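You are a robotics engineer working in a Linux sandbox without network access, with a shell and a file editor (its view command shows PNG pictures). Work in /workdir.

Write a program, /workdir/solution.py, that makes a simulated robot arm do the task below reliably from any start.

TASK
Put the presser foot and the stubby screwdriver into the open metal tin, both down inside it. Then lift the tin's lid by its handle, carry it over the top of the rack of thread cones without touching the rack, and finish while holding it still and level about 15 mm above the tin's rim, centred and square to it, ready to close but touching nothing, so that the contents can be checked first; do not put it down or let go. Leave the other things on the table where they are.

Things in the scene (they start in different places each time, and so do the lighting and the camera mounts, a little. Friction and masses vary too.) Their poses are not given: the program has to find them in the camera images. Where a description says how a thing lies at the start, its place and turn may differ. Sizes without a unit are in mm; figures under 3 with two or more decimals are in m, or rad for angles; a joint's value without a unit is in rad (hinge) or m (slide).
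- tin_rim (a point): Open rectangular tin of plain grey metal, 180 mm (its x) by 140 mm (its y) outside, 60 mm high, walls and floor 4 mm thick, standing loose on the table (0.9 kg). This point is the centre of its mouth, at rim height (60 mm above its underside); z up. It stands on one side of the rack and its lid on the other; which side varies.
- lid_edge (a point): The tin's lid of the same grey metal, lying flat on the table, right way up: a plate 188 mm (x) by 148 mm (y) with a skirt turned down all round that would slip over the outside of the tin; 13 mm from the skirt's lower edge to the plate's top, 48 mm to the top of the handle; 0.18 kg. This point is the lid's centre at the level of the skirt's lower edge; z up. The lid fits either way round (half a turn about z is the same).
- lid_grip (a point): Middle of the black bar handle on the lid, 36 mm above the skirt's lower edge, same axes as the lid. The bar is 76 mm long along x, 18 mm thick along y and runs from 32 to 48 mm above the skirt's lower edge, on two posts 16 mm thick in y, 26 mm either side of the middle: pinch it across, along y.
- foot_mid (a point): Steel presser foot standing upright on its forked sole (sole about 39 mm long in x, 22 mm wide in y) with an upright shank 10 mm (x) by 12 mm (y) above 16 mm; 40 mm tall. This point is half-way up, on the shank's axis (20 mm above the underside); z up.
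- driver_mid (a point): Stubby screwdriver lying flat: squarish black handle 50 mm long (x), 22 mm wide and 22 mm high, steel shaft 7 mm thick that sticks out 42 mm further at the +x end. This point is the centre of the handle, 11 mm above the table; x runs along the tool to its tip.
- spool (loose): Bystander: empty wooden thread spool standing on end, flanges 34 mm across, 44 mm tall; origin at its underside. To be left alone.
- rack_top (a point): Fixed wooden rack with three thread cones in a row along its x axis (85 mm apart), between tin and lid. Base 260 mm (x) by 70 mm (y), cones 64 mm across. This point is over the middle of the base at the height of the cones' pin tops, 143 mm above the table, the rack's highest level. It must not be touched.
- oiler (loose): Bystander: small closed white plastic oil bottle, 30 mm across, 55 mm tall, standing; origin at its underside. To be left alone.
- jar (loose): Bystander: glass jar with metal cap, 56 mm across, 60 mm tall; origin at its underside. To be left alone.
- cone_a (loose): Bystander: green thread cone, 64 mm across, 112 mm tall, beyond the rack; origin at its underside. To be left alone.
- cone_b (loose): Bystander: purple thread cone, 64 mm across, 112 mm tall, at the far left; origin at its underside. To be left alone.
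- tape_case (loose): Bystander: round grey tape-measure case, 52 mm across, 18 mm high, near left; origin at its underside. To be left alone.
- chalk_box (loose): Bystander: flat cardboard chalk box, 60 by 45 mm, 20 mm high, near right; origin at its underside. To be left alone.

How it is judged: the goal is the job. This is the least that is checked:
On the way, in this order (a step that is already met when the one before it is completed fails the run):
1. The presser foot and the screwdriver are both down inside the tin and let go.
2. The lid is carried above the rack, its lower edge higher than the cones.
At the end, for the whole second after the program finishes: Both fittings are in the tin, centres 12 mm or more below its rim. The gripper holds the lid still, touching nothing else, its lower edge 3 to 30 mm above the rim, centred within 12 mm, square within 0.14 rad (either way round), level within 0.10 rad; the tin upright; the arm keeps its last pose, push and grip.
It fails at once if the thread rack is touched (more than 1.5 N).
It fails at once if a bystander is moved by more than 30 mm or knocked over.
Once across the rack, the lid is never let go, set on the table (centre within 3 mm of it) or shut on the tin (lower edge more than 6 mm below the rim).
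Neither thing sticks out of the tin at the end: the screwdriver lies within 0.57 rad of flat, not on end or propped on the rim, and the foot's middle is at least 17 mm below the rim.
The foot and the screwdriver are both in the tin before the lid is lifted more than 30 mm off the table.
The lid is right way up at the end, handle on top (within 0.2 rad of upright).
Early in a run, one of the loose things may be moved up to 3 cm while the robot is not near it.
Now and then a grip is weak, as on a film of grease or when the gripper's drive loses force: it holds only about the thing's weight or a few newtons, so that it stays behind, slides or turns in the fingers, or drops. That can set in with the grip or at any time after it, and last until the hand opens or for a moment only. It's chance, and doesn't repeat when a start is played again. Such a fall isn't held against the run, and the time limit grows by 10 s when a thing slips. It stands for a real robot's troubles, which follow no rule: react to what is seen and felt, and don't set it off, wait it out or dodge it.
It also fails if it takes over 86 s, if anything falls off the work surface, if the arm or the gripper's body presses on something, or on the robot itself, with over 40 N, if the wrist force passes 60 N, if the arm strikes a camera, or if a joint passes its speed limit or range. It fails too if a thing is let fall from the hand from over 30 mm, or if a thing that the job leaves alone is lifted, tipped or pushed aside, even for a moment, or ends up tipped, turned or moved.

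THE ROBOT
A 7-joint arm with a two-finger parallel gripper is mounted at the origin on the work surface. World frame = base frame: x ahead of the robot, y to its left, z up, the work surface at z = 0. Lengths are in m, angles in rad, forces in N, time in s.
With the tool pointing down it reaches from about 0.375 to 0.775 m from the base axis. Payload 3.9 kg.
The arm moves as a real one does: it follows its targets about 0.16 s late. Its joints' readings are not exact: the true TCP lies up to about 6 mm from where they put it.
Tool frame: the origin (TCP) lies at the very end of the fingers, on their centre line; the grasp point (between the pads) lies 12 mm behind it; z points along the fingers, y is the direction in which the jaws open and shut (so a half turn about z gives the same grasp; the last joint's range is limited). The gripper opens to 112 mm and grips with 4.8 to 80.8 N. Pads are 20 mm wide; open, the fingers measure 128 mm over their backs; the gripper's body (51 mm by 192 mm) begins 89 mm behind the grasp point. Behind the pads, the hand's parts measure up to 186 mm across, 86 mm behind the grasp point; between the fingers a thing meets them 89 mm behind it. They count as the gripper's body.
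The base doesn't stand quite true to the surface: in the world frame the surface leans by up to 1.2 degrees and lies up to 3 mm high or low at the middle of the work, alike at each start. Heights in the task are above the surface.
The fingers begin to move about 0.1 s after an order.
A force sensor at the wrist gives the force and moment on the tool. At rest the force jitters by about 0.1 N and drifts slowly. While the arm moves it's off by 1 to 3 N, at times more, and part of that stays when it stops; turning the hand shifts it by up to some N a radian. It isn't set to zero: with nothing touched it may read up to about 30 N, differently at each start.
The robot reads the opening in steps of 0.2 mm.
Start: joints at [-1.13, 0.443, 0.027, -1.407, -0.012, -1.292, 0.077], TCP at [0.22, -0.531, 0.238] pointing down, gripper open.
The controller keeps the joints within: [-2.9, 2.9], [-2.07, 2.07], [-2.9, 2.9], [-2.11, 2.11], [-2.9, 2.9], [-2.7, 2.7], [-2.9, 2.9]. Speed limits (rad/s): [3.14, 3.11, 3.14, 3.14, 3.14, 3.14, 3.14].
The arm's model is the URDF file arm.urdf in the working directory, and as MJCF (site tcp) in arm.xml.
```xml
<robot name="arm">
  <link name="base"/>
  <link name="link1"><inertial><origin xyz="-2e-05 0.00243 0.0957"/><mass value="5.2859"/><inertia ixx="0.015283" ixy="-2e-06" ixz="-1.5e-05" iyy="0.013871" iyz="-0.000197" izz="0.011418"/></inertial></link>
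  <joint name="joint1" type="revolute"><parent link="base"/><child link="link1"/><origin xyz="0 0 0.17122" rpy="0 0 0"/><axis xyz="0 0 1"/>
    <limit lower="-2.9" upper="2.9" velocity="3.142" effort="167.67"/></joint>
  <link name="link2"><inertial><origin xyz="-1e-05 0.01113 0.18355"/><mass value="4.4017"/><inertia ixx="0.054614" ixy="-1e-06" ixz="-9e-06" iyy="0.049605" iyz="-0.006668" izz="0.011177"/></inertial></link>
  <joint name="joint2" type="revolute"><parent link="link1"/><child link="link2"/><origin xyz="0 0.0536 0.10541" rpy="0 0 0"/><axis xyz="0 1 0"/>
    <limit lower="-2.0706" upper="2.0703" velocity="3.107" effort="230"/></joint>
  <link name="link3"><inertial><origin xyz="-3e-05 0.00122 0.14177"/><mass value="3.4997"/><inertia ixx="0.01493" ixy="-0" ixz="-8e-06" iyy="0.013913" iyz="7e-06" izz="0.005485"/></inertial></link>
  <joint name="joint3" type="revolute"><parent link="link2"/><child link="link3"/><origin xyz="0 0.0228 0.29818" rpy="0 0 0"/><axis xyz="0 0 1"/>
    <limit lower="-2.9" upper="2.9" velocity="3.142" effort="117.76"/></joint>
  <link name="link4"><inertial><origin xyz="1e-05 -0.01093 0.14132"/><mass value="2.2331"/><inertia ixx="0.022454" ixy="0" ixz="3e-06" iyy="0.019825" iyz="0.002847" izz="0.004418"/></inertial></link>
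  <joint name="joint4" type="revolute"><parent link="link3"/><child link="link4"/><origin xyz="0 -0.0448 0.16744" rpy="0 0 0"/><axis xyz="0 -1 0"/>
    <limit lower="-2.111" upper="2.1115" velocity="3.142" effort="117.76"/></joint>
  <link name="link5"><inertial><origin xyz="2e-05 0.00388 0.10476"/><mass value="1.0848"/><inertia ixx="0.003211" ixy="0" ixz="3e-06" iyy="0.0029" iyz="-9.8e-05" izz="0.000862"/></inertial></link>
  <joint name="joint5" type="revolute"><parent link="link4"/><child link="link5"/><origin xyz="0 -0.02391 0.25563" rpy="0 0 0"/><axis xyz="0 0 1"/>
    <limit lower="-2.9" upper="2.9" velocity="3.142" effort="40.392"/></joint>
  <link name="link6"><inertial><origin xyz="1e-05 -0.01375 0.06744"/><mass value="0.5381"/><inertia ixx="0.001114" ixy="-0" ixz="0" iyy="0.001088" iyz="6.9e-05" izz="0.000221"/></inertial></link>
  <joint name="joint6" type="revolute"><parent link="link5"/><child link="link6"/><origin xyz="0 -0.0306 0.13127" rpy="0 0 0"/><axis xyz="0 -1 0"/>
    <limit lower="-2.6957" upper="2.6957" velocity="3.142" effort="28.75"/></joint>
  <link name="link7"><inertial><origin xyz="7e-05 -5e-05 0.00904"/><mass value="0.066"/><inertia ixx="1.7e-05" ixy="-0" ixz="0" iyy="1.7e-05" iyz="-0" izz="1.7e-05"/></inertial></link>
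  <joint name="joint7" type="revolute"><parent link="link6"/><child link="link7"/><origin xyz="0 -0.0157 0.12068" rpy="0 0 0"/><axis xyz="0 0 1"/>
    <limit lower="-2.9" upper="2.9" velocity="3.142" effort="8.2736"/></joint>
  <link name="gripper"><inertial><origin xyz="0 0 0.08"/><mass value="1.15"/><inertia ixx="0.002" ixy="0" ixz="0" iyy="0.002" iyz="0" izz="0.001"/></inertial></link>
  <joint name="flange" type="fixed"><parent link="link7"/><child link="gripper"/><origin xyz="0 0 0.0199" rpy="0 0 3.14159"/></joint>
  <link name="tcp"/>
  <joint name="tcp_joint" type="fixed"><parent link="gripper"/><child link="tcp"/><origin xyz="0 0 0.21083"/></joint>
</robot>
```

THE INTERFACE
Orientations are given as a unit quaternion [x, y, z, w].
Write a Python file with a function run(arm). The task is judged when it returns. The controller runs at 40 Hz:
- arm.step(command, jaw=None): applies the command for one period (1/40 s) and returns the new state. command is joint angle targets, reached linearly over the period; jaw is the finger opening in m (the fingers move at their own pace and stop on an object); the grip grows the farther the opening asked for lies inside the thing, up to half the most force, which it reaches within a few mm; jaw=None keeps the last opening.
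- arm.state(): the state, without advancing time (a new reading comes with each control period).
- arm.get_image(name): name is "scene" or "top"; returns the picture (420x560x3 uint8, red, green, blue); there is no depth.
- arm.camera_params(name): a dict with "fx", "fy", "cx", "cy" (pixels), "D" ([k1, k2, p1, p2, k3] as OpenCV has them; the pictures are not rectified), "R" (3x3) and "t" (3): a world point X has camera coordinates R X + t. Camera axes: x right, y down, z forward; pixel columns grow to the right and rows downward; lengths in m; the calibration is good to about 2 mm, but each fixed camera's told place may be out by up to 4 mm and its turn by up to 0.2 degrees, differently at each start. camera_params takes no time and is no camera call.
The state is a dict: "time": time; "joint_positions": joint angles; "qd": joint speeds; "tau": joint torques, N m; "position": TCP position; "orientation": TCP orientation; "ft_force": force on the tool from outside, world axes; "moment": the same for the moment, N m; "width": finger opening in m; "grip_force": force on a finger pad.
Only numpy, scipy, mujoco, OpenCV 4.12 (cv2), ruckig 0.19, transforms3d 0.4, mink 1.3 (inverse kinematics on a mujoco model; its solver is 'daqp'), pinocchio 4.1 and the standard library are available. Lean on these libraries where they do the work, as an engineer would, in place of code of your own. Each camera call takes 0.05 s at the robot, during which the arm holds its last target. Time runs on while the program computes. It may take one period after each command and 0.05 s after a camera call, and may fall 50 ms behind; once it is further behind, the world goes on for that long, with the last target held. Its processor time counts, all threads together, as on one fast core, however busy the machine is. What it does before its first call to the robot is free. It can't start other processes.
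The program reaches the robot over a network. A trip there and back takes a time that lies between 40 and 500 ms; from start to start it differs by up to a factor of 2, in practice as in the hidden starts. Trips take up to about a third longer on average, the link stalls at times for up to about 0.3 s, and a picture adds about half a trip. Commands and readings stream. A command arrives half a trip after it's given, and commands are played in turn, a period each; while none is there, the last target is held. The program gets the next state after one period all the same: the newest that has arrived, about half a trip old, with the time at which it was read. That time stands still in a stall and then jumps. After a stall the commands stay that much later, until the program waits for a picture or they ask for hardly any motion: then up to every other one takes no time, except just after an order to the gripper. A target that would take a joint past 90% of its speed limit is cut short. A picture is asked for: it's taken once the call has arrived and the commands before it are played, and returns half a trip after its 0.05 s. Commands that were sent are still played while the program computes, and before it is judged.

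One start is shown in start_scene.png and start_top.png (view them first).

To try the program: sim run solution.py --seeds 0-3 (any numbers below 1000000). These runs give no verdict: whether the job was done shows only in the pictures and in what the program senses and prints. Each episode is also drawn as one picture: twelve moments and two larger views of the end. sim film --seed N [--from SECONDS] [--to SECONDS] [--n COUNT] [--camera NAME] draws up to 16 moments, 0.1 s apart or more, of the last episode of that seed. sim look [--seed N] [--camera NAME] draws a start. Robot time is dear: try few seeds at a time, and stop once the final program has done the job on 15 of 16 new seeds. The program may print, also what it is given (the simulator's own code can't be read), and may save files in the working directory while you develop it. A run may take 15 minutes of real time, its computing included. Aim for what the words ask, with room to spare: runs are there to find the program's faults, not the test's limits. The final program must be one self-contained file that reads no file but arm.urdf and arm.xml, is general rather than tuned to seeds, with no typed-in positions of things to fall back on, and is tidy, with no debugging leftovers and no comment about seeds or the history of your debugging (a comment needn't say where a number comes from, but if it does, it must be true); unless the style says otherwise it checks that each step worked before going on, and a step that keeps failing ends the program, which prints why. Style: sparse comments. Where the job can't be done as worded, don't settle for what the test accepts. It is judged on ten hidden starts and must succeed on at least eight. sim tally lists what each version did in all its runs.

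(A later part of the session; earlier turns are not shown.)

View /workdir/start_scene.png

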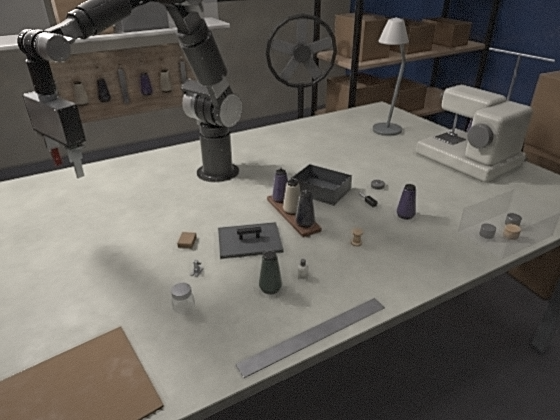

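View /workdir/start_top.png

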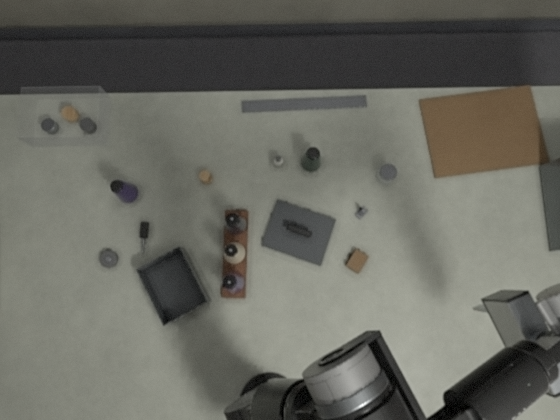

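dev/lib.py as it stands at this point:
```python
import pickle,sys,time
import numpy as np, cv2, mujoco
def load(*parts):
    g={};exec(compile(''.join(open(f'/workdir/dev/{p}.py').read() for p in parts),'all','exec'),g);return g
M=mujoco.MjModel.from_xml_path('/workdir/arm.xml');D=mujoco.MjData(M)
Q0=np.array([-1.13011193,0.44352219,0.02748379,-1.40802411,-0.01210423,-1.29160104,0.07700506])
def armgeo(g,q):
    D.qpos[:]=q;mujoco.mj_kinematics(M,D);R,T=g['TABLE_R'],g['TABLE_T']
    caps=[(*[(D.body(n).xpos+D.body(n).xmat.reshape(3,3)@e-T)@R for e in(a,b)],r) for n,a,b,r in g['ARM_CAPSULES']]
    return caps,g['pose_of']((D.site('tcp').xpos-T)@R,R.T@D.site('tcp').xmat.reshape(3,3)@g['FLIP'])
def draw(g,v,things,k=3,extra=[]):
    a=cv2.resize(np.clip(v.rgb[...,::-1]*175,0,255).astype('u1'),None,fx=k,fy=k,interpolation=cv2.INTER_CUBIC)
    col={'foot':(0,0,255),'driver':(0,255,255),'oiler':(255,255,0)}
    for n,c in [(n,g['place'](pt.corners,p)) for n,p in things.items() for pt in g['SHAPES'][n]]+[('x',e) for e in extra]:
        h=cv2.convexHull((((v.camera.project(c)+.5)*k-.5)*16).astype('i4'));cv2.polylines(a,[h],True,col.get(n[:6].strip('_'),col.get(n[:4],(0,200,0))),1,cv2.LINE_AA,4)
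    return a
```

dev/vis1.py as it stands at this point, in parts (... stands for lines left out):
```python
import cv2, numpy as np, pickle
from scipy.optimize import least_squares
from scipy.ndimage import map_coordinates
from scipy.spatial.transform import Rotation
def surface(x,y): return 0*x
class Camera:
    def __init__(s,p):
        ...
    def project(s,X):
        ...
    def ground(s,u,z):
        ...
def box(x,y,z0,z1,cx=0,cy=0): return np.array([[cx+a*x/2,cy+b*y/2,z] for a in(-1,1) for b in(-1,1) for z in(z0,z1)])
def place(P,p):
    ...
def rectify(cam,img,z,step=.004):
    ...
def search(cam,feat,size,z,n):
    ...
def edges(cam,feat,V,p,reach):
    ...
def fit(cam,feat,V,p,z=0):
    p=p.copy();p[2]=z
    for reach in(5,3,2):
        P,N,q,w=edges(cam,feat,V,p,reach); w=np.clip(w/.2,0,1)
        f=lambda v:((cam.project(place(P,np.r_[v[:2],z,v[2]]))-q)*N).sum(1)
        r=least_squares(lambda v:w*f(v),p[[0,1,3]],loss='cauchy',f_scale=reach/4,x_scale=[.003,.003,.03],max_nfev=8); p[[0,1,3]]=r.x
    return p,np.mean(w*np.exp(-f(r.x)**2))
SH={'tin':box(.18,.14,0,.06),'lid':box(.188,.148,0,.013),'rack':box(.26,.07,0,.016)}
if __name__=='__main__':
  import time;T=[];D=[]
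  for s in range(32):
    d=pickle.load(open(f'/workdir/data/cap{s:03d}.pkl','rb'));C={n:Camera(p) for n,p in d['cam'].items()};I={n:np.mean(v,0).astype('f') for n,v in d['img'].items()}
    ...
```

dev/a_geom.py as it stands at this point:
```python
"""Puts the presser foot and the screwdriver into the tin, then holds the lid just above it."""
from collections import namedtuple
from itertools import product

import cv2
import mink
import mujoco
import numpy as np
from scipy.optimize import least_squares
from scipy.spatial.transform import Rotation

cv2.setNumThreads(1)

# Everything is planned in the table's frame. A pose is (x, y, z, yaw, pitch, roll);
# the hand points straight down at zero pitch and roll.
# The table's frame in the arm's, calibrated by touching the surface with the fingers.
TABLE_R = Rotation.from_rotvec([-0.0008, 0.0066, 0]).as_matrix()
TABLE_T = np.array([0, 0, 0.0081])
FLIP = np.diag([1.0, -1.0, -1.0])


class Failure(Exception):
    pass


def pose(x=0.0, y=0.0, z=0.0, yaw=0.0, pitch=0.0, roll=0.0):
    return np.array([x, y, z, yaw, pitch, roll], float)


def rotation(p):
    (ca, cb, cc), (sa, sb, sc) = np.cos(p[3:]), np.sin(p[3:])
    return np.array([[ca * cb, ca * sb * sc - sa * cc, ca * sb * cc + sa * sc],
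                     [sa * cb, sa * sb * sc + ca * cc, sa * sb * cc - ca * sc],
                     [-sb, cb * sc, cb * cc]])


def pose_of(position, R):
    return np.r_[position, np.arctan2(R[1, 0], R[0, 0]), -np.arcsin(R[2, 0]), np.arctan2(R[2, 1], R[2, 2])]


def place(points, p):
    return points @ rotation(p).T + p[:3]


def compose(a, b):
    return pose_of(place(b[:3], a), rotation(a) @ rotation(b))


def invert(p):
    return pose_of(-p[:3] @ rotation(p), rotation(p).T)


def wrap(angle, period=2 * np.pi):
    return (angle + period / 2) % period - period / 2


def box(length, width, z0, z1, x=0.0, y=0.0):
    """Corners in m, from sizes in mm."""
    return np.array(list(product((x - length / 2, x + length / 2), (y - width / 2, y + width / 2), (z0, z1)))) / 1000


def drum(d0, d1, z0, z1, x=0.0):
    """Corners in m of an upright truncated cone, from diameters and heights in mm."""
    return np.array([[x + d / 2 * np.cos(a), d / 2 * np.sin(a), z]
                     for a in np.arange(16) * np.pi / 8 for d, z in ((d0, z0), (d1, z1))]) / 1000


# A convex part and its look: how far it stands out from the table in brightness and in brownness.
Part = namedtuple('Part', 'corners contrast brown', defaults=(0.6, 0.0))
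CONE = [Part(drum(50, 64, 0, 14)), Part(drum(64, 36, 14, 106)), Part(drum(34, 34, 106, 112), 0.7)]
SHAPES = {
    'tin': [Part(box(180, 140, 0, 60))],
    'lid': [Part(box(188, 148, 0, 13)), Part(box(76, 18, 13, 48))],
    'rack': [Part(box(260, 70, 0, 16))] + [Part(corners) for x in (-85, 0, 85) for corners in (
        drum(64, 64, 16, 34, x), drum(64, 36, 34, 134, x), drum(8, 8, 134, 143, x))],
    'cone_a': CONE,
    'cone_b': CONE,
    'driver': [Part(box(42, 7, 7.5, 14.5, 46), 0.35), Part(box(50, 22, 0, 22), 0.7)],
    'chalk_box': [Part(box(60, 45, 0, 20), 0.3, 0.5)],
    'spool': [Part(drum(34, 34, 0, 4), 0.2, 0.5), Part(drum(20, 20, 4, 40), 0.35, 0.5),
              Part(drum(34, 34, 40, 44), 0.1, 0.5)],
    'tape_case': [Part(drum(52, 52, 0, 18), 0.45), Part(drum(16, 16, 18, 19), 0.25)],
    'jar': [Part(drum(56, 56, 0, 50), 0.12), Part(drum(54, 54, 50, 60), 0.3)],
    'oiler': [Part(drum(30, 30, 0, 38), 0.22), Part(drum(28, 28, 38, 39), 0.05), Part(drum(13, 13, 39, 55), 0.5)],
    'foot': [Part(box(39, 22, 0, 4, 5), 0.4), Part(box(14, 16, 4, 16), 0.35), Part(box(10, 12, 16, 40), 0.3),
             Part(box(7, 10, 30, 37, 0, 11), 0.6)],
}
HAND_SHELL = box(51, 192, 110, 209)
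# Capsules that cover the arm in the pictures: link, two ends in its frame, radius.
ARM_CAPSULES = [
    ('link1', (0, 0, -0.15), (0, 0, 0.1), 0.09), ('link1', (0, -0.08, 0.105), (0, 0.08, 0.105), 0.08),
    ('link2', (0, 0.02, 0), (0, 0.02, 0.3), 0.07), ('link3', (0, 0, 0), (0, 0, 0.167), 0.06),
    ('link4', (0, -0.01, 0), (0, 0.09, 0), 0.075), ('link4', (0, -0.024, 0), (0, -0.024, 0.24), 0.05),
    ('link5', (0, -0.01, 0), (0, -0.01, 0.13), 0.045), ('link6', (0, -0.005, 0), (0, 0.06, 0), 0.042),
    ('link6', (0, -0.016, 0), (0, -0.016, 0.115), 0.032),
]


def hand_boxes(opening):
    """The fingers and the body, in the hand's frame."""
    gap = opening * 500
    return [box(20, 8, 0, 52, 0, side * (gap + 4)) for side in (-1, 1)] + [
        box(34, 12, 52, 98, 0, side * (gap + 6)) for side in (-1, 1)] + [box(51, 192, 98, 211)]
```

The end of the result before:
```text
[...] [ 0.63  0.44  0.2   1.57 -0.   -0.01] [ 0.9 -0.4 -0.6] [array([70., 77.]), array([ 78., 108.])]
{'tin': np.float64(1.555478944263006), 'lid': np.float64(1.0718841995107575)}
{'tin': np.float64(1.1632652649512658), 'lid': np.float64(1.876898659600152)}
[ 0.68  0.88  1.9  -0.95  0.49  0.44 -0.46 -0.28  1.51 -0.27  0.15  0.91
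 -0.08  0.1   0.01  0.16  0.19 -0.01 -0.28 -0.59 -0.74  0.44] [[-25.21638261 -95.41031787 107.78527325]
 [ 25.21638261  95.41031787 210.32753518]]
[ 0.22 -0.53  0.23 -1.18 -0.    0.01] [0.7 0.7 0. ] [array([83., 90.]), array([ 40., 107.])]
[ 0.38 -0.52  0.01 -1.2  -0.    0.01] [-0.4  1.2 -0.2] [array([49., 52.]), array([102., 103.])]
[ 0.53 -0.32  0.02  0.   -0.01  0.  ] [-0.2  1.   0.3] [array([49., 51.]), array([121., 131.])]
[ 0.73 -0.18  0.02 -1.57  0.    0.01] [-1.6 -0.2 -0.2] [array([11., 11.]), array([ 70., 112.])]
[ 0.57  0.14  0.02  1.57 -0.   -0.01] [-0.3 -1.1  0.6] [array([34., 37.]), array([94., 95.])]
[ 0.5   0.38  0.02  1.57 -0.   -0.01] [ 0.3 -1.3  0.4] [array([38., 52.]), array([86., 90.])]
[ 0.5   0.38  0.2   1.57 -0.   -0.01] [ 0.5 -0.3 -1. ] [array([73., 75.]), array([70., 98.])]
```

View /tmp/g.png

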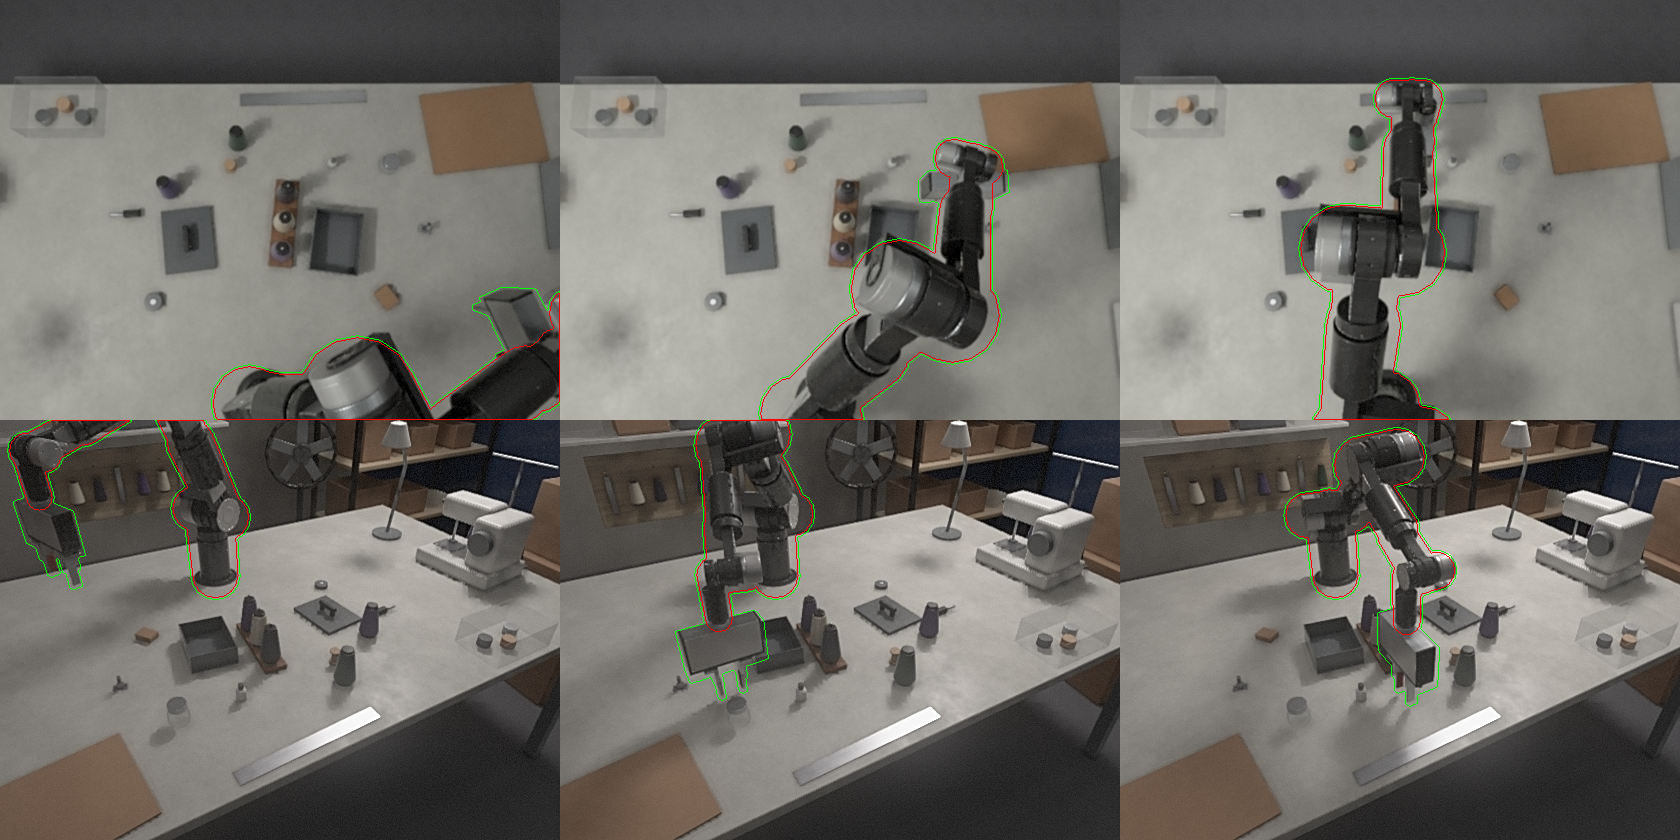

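```bash
cd /workdir; sed -i 's/HAND_SHELL = .*/HAND_SHELL = box(50, 191, 108, 210)/; s/TABLE_T = .*/TABLE_T = np.array([0, 0, 0.008])/' dev/a_geom.py
sed -i "s/    ('link4', (0, -0.01, 0), (0, 0.09, 0), 0.075), ('link4', (0, -0.024, 0), (0, -0.024, 0.24), 0.05),/    ('link4', (0, -0.01, 0), (0, 0.085, 0), 0.072), ('link4', (0, -0.01, 0.06), (0, 0.1, 0.06), 0.03),\n    ('link4', (0, -0.024, 0), (0, -0.024, 0.24), 0.05),/" dev/a_geom.py
cat > dev/c_small.py <<'E'


# ---- Small things are found by matching drawings of them ----

class Contrast:
    """How the pixels outside a mask stand out from the surface around them."""

    def __init__(self, view, mask):
        self.camera = view.camera
        self.free = (mask == 0).astype(np.float32)
        rgb, free = (cv2.resize(a, None, fx=0.5, fy=0.5, interpolation=cv2.INTER_AREA) for a in (view.rgb, self.free))
        free = (free[..., None] > 0.9).astype(np.float32)
        spread = cv2.GaussianBlur(np.dstack([rgb * free, free]), (0, 0), 7)
        filled = np.where(free, rgb, (spread[..., :3] + 1e-6) / (spread[..., 3:] + 1e-6))
        surface = cv2.medianBlur(np.clip(filled * 170 + 0.5, 8, 255).astype(np.uint8), 21)
        ratio = view.rgb / cv2.resize(surface.astype(np.float32) / 170, view.rgb.shape[1::-1])
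        grey = ratio.mean(2)
        self.features = np.dstack([abs(np.minimum(grey, 1.4) - 1), (ratio[..., 0] - ratio[..., 2]) / (grey + 0.2)])
        self.features *= self.free[..., None]

    def blobs(self, z=0.015):
        """Points of the work area where something stands out."""
        strength = cv2.GaussianBlur(abs(self.features).sum(2), (0, 0), 2.5)
        rows, columns = np.nonzero((strength == grow(strength, 6)) & (strength > 0.05))
        order = np.argsort(-strength[rows, columns])
        points = [self.camera.ground(np.array([columns[i], rows[i]]), z) for i in order]
        return [p[:2] for p in points if 0.2 < p[0] < 0.84 and abs(p[1]) < 0.58 and 0.3 < np.hypot(*p[:2]) < 0.86]

    def compare(self, parts, p, offsets):
        """For the shape moved by each offset: overlap with the picture, their total energy, share in view."""
        outlines = [self.camera.project(place(part.corners, p)) for part in parts]
        low = np.floor(np.vstack(outlines).min(0)).astype(int) - 4
        size = np.ceil(np.vstack(outlines).max(0)).astype(int) + 5 - low
        fine = np.zeros((size[1] * 4, size[0] * 4, 2), np.float32)
        for part, pixels in zip(parts, outlines):
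            fill(fine, (pixels - low) * 4 + 1.5, (part.contrast, part.brown))
        drawing = cv2.GaussianBlur(cv2.resize(fine, size, interpolation=cv2.INTER_AREA), (0, 0), 0.7)
        energy = (drawing ** 2).sum(2)
        window = grow((drawing[..., 0] > 0.04).astype(np.float32), 3)

        moves = self.camera.project(p[:3] + offsets) - self.camera.project(p[:3])
        pad = int(abs(moves).max()) + 3
        crop = np.float64([[1, 0, pad - low[0]], [0, 1, pad - low[1]]])
        features, free = (cv2.warpAffine(a, crop, size + 2 * pad, flags=cv2.INTER_NEAREST)
                          for a in (self.features, self.free))
        overlap, drawn, seen = (cv2.matchTemplate(a, b, cv2.TM_CCORR) for a, b in (
            (features, drawing), (free, energy), ((features ** 2).sum(2), window)))
        maps = np.dstack([2 * overlap, drawn + seen + 0.1 * energy.sum(), drawn / energy.sum()])
        return cv2.remap(maps, (moves + pad).astype(np.float32), None, cv2.INTER_CUBIC)


Match = namedtuple('Match', 'score pose in_view')


def match(contrasts, name, guesses, radius):
    """The best match of a thing within a radius of any of the guessed poses."""
    steps = np.linspace(-radius, radius, 25)
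    offsets = np.dstack(np.meshgrid(steps, steps, [0.0]))
    best = Match(-1.0, guesses[0], 0.0)
    for guess in guesses:
        maps = np.array([c.compare(SHAPES[name], guess, offsets) for c in contrasts])
        score = maps[..., 0].sum(0) / maps[..., 1].sum(0)
        i = np.unravel_index(score.argmax(), score.shape)
        if score[i] > best.score:
            best = Match(score[i], guess + pose(*offsets[i]), maps[:, i[0], i[1], 2].max())
    return best


TURNS = {'driver': np.arange(12) * np.pi / 6, 'foot': np.arange(8) * np.pi / 4, 'chalk_box': np.arange(3) * np.pi / 3}


def turned(p, turns):
    return [p + pose(yaw=turn) for turn in turns]


def sharpen(contrasts, name, p):
    """Refines a rough match."""
    if name in TURNS:
        p = match(contrasts, name, turned(p, np.arange(24) * np.pi / 12), 0.012).pose
        return match(contrasts, name, turned(p, np.radians([-8, -4, 0, 4, 8])), 0.006)
    return match(contrasts, name, [p], 0.006)


def identify(views, known, names):
    """Finds the named things among the blobs on the table, the clearest first."""
    contrasts = [Contrast(v, v.cover(known)) for v in views]
    spots = contrasts[0].blobs()[:24]
    matches = [(match(contrasts, name, turned(pose(*spot), TURNS.get(name, [0])), 0.024), name)
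               for spot in spots for name in names]
    found = {}
    for m, name in sorted(matches, key=lambda item: -item[0].score):
        apart = all(np.linalg.norm(m.pose[:2] - other.pose[:2]) > 0.038 for other in found.values())
        if name not in found and apart and m.score > 0.35:
            found[name] = m
    DEBUG.append((matches, found))
    return {name: m.pose for name, m in found.items()}
E
cat > dev/d_scene.py <<'E'


CAMERA_SPREAD = np.r_[[0.0025] * 3, [0.002] * 3]
ON_TABLE = pose(0.02, 0.02, yaw=0.15)
SMALL = ['driver', 'chalk_box', 'spool', 'tape_case', 'jar', 'oiler', 'foot']


class Scene:
    """The poses of the things, kept up to date from pairs of views (top, scene)."""

    def __init__(self, cameras):
        self.cameras = cameras
        self.things = {}
        self.hand_sightings = []
        self.box_sightings = []

    def survey(self, views):
        top, things = views[0], self.things
        plain = [v.robot for v in views]
        fits = {}
        for i, guess in enumerate(find_rectangles(top, top.dark, SHAPES['lid'][0].corners, 3)):
            for name in ('tin', 'lid'):
                corners = SHAPES[name][0].corners
                p = fit_box(views[:1], corners, guess, plain, ON_TABLE)
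                q = fit_box(views[1:], corners, p, plain[1:], ON_TABLE, 6)
                shares = [np.divide(*support(v, corners, r, v.robot) + [0, 1]) for v, r in zip(views, (p, q))]
                fits[name, i] = sum(shares) + (name == 'lid') * handle_evidence(top, p), p
        i, j = max(((i, j) for i, j in product(range(3), repeat=2) if i != j),
                   key=lambda ij: fits['tin', ij[0]][0] + fits['lid', ij[1]][0])
        DEBUG.append({k: round(v[0], 2) for k, v in fits.items()})
        things['tin'], things['lid'] = fits['tin', i][1], fits['lid', j][1]

        brown = np.clip((top.rgb[..., 0] - top.rgb[..., 2]) / (top.rgb.sum(2) + 0.1), 0, 0.25)
        middle = (things['tin'] + things['lid'])[:2] / 2
        guess = min(find_rectangles(top, brown, SHAPES['rack'][0].corners, 3)[:3],
                    key=lambda p: abs(p[1] - middle[1]))
        things['rack'] = fit_box(views[:1], SHAPES['rack'][0].corners, guess, plain, ON_TABLE)
        self.align(views, ['tin', 'lid', 'rack'], 5)

        things.update(identify(views, things, ['cone_a', 'cone_b']))
        things.update(identify(views, things, SMALL))
        missing = [name for name in SHAPES if name not in things]
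        if missing:
            raise Failure(f'cannot find {", ".join(missing)}')

    def align(self, views, boxes, reach):
        """Solves for the cameras' mounting errors and the boxes' poses, from them and all sightings of the hand."""
        things, top = self.things, self.cameras[0]
        pixels = {name: top.project(p[:3]) for name, p in without(things, *boxes).items()}
        blocked = {name: [v.cover(without(things, name)) for v in views] for name in boxes}
        for r in (reach, 2):
            hand = [(find_edges(v, HAND_SHELL, v.hand, v.arm, r), v.hand) for v in views]
            seen = [(find_edges(v, SHAPES[name][0].corners, things[name], b, r), i)
                    for i, name in enumerate(boxes) for v, b in zip(views, blocked[name])]

            def errors(x):
                for camera, error in zip(self.cameras, x[:12].reshape(2, 6)):
                    camera.correct(error * CAMERA_SPREAD)
                poses[:] = [things[name] + ON_TABLE * pose(dx, dy, 0, turn)
                            for name, (dx, dy, turn) in zip(boxes, x[12:].reshape(-1, 3))]
                return np.concatenate([x] + [0.6 * edge_errors(e, p) for e, p in self.hand_sightings + hand]
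                                      + [edge_errors(e, poses[i]) for e, i in seen])

            poses = []
            start = np.concatenate([c.error / CAMERA_SPREAD for c in self.cameras] + [np.zeros(3 * len(boxes))])
            errors(least_squares(errors, start, max_nfev=6).x)
            things.update(zip(boxes, poses))
        self.hand_sightings = self.hand_sightings[-6:] + hand
        for name, pixel in pixels.items():
            things[name][:3] = top.ground(pixel, things[name][2])


def handle_evidence(view, p):
    """How much darker the place of the lid's handle is than the plate around it."""
    bar = place(np.array([[x, 0, 0.048] for x in np.linspace(-0.03, 0.03, 7)]), p)
    plate = place(box(120, 100, 13, 13), p)
    on_bar, on_plate = (np.median(sample(view.dark, view.camera.project(points)[None])) for points in (bar, plate))
    return 2 * (on_bar - on_plate)
E
cat > dev/t_survey.py <<'E'
from lib import *
g=load('a_geom','b_cam','c_small','d_scene');DEBUG=g['DEBUG']=[];globals().update(g)
out={0:[],1:[]};res={}
for s in range(32):
    d=pickle.load(open(f'/workdir/data/cap{s:03d}.pkl','rb'));C=[Camera(d['cam'][n]) for n in('top','scene')]
    t0=time.process_time();DEBUG.clear()
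    V=[View(c,d['img'][n][0],*armgeo(g,Q0),.112) for c,n in zip(C,('top','scene'))]
    S=Scene(C)
    try:S.survey(V)
    except Failure as e:print(e)
    t=time.process_time()-t0;ms,f=DEBUG[-1]
    other=lambda n:max(m.score for m,k in ms if k==n and np.linalg.norm(m.pose[:2]-f[n].pose[:2])>.04)
    print(s,round(t,1),len(ms)//7,[float(v) for v in DEBUG[0].values()],'cones',[round(float(m.score),2) for m in DEBUG[1][1].values()],' '.join(f'{n[:4]} {f[n].score:.2f}/{other(n):.2f}' for n in SMALL if n in f))
    for k in(0,1):
        a=draw(g,V[k],S.things,2)[(220,250)[k]:(700,680)[k],(140,200)[k]:(960,1020)[k]].copy();cv2.putText(a,str(s),(5,30),0,1,(0,0,255));out[k].append(a)
    res[s]=(S.things,[c.error for c in C])
pickle.dump(res,open('/tmp/res.pkl','wb'))
for k in(0,1):
  for b in range(4):cv2.imwrite(f'/tmp/s{k}{b}.png',np.vstack([np.hstack(out[k][b*8+i*2:b*8+i*2+2]) for i in range(4)]))
E
cd dev; OMP_NUM_THREADS=1 python t_survey.py
```

```text
0 4.0 24 [1.45, 0.6, 1.48, 2.52, 0.89, 0.59] cones [0.88, 0.82] driv 0.89/0.71 chal 0.72/0.49 spoo 0.60/0.61 tape 0.86/0.81 jar 0.79/0.75 oile 0.77/0.69 foot 0.87/0.75
1 4.0 23 [1.76, 0.99, 1.49, 2.64, 0.8, 1.22] cones [0.89, 0.88] driv 0.86/0.76 chal 0.76/0.48 spoo 0.66/0.60 tape 0.90/0.80 jar 0.73/0.73 oile 0.71/0.69 foot 0.86/0.77
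2 4.0 24 [1.62, 0.72, 1.43, 2.52, 0.8, -0.22] cones [0.9, 0.88] driv 0.89/0.78 chal 0.76/0.51 spoo 0.71/0.61 tape 0.88/0.82 jar 0.81/0.72 oile 0.75/0.69 foot 0.83/0.77
3 4.1 24 [1.56, 0.44, 1.48, 2.44, 0.63, 1.04] cones [0.9, 0.88] driv 0.89/0.72 chal 0.73/0.41 spoo 0.57/0.62 tape 0.87/0.79 jar 0.75/0.73 oile 0.71/0.70 foot 0.87/0.78
4 3.9 24 [1.79, 0.71, 1.45, 2.6, 0.65, 1.09] cones [0.9, 0.88] driv 0.85/0.78 chal 0.70/0.44 spoo 0.62/0.49 tape 0.90/0.77 jar 0.82/0.74 oile 0.75/0.71 foot 0.89/0.77
5 4.0 24 [1.67, 0.66, 1.48, 2.56, 0.83, 1.29] cones [0.9, 0.88] driv 0.90/0.75 chal 0.76/0.50 spoo 0.58/0.63 tape 0.90/0.80 jar 0.83/0.74 oile 0.73/0.67 foot 0.84/0.80
6 4.1 23 [1.86, 1.06, 1.4, 2.49, 0.65, 1.07] cones [0.89, 0.87] driv 0.87/0.76 chal 0.73/0.44 spoo 0.60/0.53 tape 0.90/0.83 jar 0.82/0.70 oile 0.76/0.73 foot 0.88/0.77
7 3.6 22 [1.59, 0.61, 1.37, 2.48, 0.8, 1.62] cones [0.89, 0.87] driv 0.86/0.73 chal 0.75/0.49 spoo 0.65/0.56 tape 0.90/0.79 jar 0.83/0.76 oile 0.70/0.66 foot 0.84/0.78
8 3.9 24 [1.65, 0.85, 1.37, 2.51, 0.6, 1.05] cones [0.88, 0.84] driv 0.89/0.72 chal 0.71/0.44 spoo 0.65/0.54 tape 0.89/0.76 jar 0.74/0.72 oile 0.81/0.68 foot 0.87/0.78
9 3.9 24 [1.72, 0.49, 1.48, 2.58, 0.83, 0.72] cones [0.89, 0.86] driv 0.91/0.73 chal 0.74/0.49 spoo 0.58/0.62 tape 0.86/0.81 jar 0.73/0.73 oile 0.70/0.65 foot 0.85/0.79
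10 4.4 24 [1.64, 0.88, 1.52, 2.5, 0.64, 1.02] cones [0.9, 0.87] driv 0.86/0.70 chal 0.72/0.45 spoo 0.61/0.53 tape 0.87/0.81 jar 0.72/0.72 oile 0.76/0.72 foot 0.86/0.77
11 4.1 24 [1.42, 0.42, 1.49, 2.69, 0.81, 1.08] cones [0.9, 0.87] driv 0.90/0.78 chal 0.75/0.51 spoo 0.66/0.58 tape 0.89/0.79 jar 0.73/0.69 oile 0.78/0.65 foot 0.85/0.74
12 4.1 24 [1.5, 0.7, 1.46, 2.46, 0.69, -0.37] cones [0.85, 0.82] driv 0.88/0.74 chal 0.76/0.52 spoo 0.65/0.61 tape 0.89/0.85 jar 0.77/0.74 oile 0.65/0.66 foot 0.83/0.82
13 4.1 24 [1.62, 1.08, 1.52, 2.2, 0.86, 0.55] cones [0.89, 0.89] driv 0.89/0.74 chal 0.75/0.47 spoo 0.61/0.55 tape 0.87/0.81 jar 0.79/0.72 oile 0.72/0.70 foot 0.82/0.81
14 4.0 24 [1.61, 0.85, 1.27, 2.71, 0.69, -0.15] cones [0.91, 0.9] driv 0.86/0.73 chal 0.72/0.52 spoo 0.62/0.60 tape 0.91/0.81 jar 0.80/0.77 oile 0.65/0.63 foot 0.82/0.76
15 4.0 24 [1.6, 0.86, 1.31, 2.01, 0.65, 0.95] cones [0.9, 0.86] driv 0.89/0.74 chal 0.76/0.52 spoo 0.64/0.58 tape 0.91/0.79 jar 0.77/0.76 oile 0.78/0.64 foot 0.81/0.77
16 4.0 24 [1.64, 0.72, 1.4, 2.59, 0.73, -0.16] cones [0.89, 0.88] driv 0.91/0.73 chal 0.72/0.49 spoo 0.64/0.61 tape 0.89/0.79 jar 0.75/0.75 oile 0.72/0.69 foot 0.85/0.84
17 4.0 24 [1.77, 1.04, 1.58, 2.39, 1.06, 0.46] cones [0.88, 0.87] driv 0.87/0.75 chal 0.73/0.49 spoo 0.61/0.54 tape 0.87/0.78 jar 0.85/0.72 oile 0.78/0.71 foot 0.81/0.78
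18 3.5 24 [1.63, 0.71, 1.45, 2.47, 0.68, -0.55] cones [0.88, 0.84] driv 0.85/0.76 chal 0.69/0.43 spoo 0.58/0.49 tape 0.88/0.82 jar 0.84/0.78 oile 0.72/0.71 foot 0.84/0.75
19 3.4 24 [1.53, 0.82, 1.35, 2.5, 0.92, 0.67] cones [0.89, 0.87] driv 0.86/0.73 chal 0.75/0.52 spoo 0.65/0.56 tape 0.91/0.80 jar 0.77/0.73 oile 0.71/0.67 foot 0.79/0.73
20 3.6 24 [1.75, 0.7, 1.36, 2.32, 0.78, 0.22] cones [0.89, 0.89] driv 0.86/0.75 chal 0.68/0.48 spoo 0.67/0.51 tape 0.91/0.79 jar 0.83/0.78 oile 0.82/0.66 foot 0.84/0.77
21 3.4 22 [1.5, 0.62, 1.35, 2.54, 0.8, 0.14] cones [0.89, 0.88] driv 0.85/0.73 chal 0.75/0.51 spoo 0.61/0.61 tape 0.90/0.80 jar 0.80/0.79 oile 0.77/0.63 foot 0.89/0.78
22 3.5 24 [1.69, 0.58, 1.23, 2.48, 0.65, 1.03] cones [0.89, 0.88] driv 0.86/0.74 chal 0.69/0.54 spoo 0.59/0.55 tape 0.91/0.83 jar 0.83/0.82 oile 0.76/0.62 foot 0.86/0.78
23 3.5 23 [1.86, 0.84, 1.3, 2.45, 0.75, 0.68] cones [0.91, 0.89] driv 0.82/0.68 chal 0.74/0.50 spoo 0.66/0.65 tape 0.85/0.79 jar 0.83/0.78 oile 0.71/0.69 foot 0.83/0.76
24 3.5 24 [1.57, 0.88, 1.44, 2.46, 0.98, 0.32] cones [0.9, 0.9] driv 0.81/0.74 chal 0.69/0.47 spoo 0.58/0.61 tape 0.87/0.84 jar 0.75/0.73 oile 0.72/0.67 foot 0.83/0.77
25 3.4 24 [1.73, 0.98, 1.38, 2.33, 0.66, 0.18] cones [0.88, 0.87] driv 0.84/0.69 chal 0.74/0.45 spoo 0.63/0.63 tape 0.86/0.80 jar 0.79/0.75 oile 0.75/0.64 foot 0.86/0.75
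26 4.2 24 [1.66, 1.04, 1.58, 2.45, 0.64, 1.04] cones [0.9, 0.9] driv 0.85/0.74 chal 0.71/0.49 spoo 0.67/0.51 tape 0.89/0.77 jar 0.86/0.68 oile 0.69/0.68 foot 0.81/0.79
27 3.7 22 [1.74, 0.97, 1.21, 2.28, 0.73, -0.58] cones [0.9, 0.89] driv 0.88/0.69 chal 0.77/0.51 spoo 0.65/0.62 tape 0.86/0.79 jar 0.72/0.71 oile 0.70/0.63 foot 0.81/0.74
28 4.2 24 [1.76, 0.76, 1.16, 2.19, 0.54, -0.4] cones [0.87, 0.86] driv 0.84/0.66 chal 0.69/0.46 spoo 0.62/0.66 tape 0.87/0.82 jar 0.80/0.78 oile 0.72/0.64 foot 0.82/0.74
29 4.1 24 [1.54, 0.49, 1.54, 2.72, 0.83, -0.06] cones [0.9, 0.89] driv 0.86/0.75 chal 0.76/0.48 spoo 0.62/0.59 tape 0.89/0.84 jar 0.73/0.71 oile 0.61/0.66 foot 0.81/0.79
30 3.7 24 [1.44, 2.53, 1.73, 0.72, 0.61, 1.02] cones [0.87, 0.85] driv 0.88/0.72 chal 0.75/0.50 spoo 0.65/0.57 tape 0.90/0.82 jar 0.80/0.74 oile 0.72/0.65 foot 0.80/0.75
31 4.1 24 [1.74, 0.71, 1.28, 2.45, 0.54, 0.48] cones [0.89, 0.86] driv 0.88/0.75 chal 0.71/0.45 spoo 0.62/0.56 tape 0.90/0.80 jar 0.79/0.71 oile 0.84/0.65 foot 0.86/0.76
```

View /tmp/s10.png

View /tmp/s01.png

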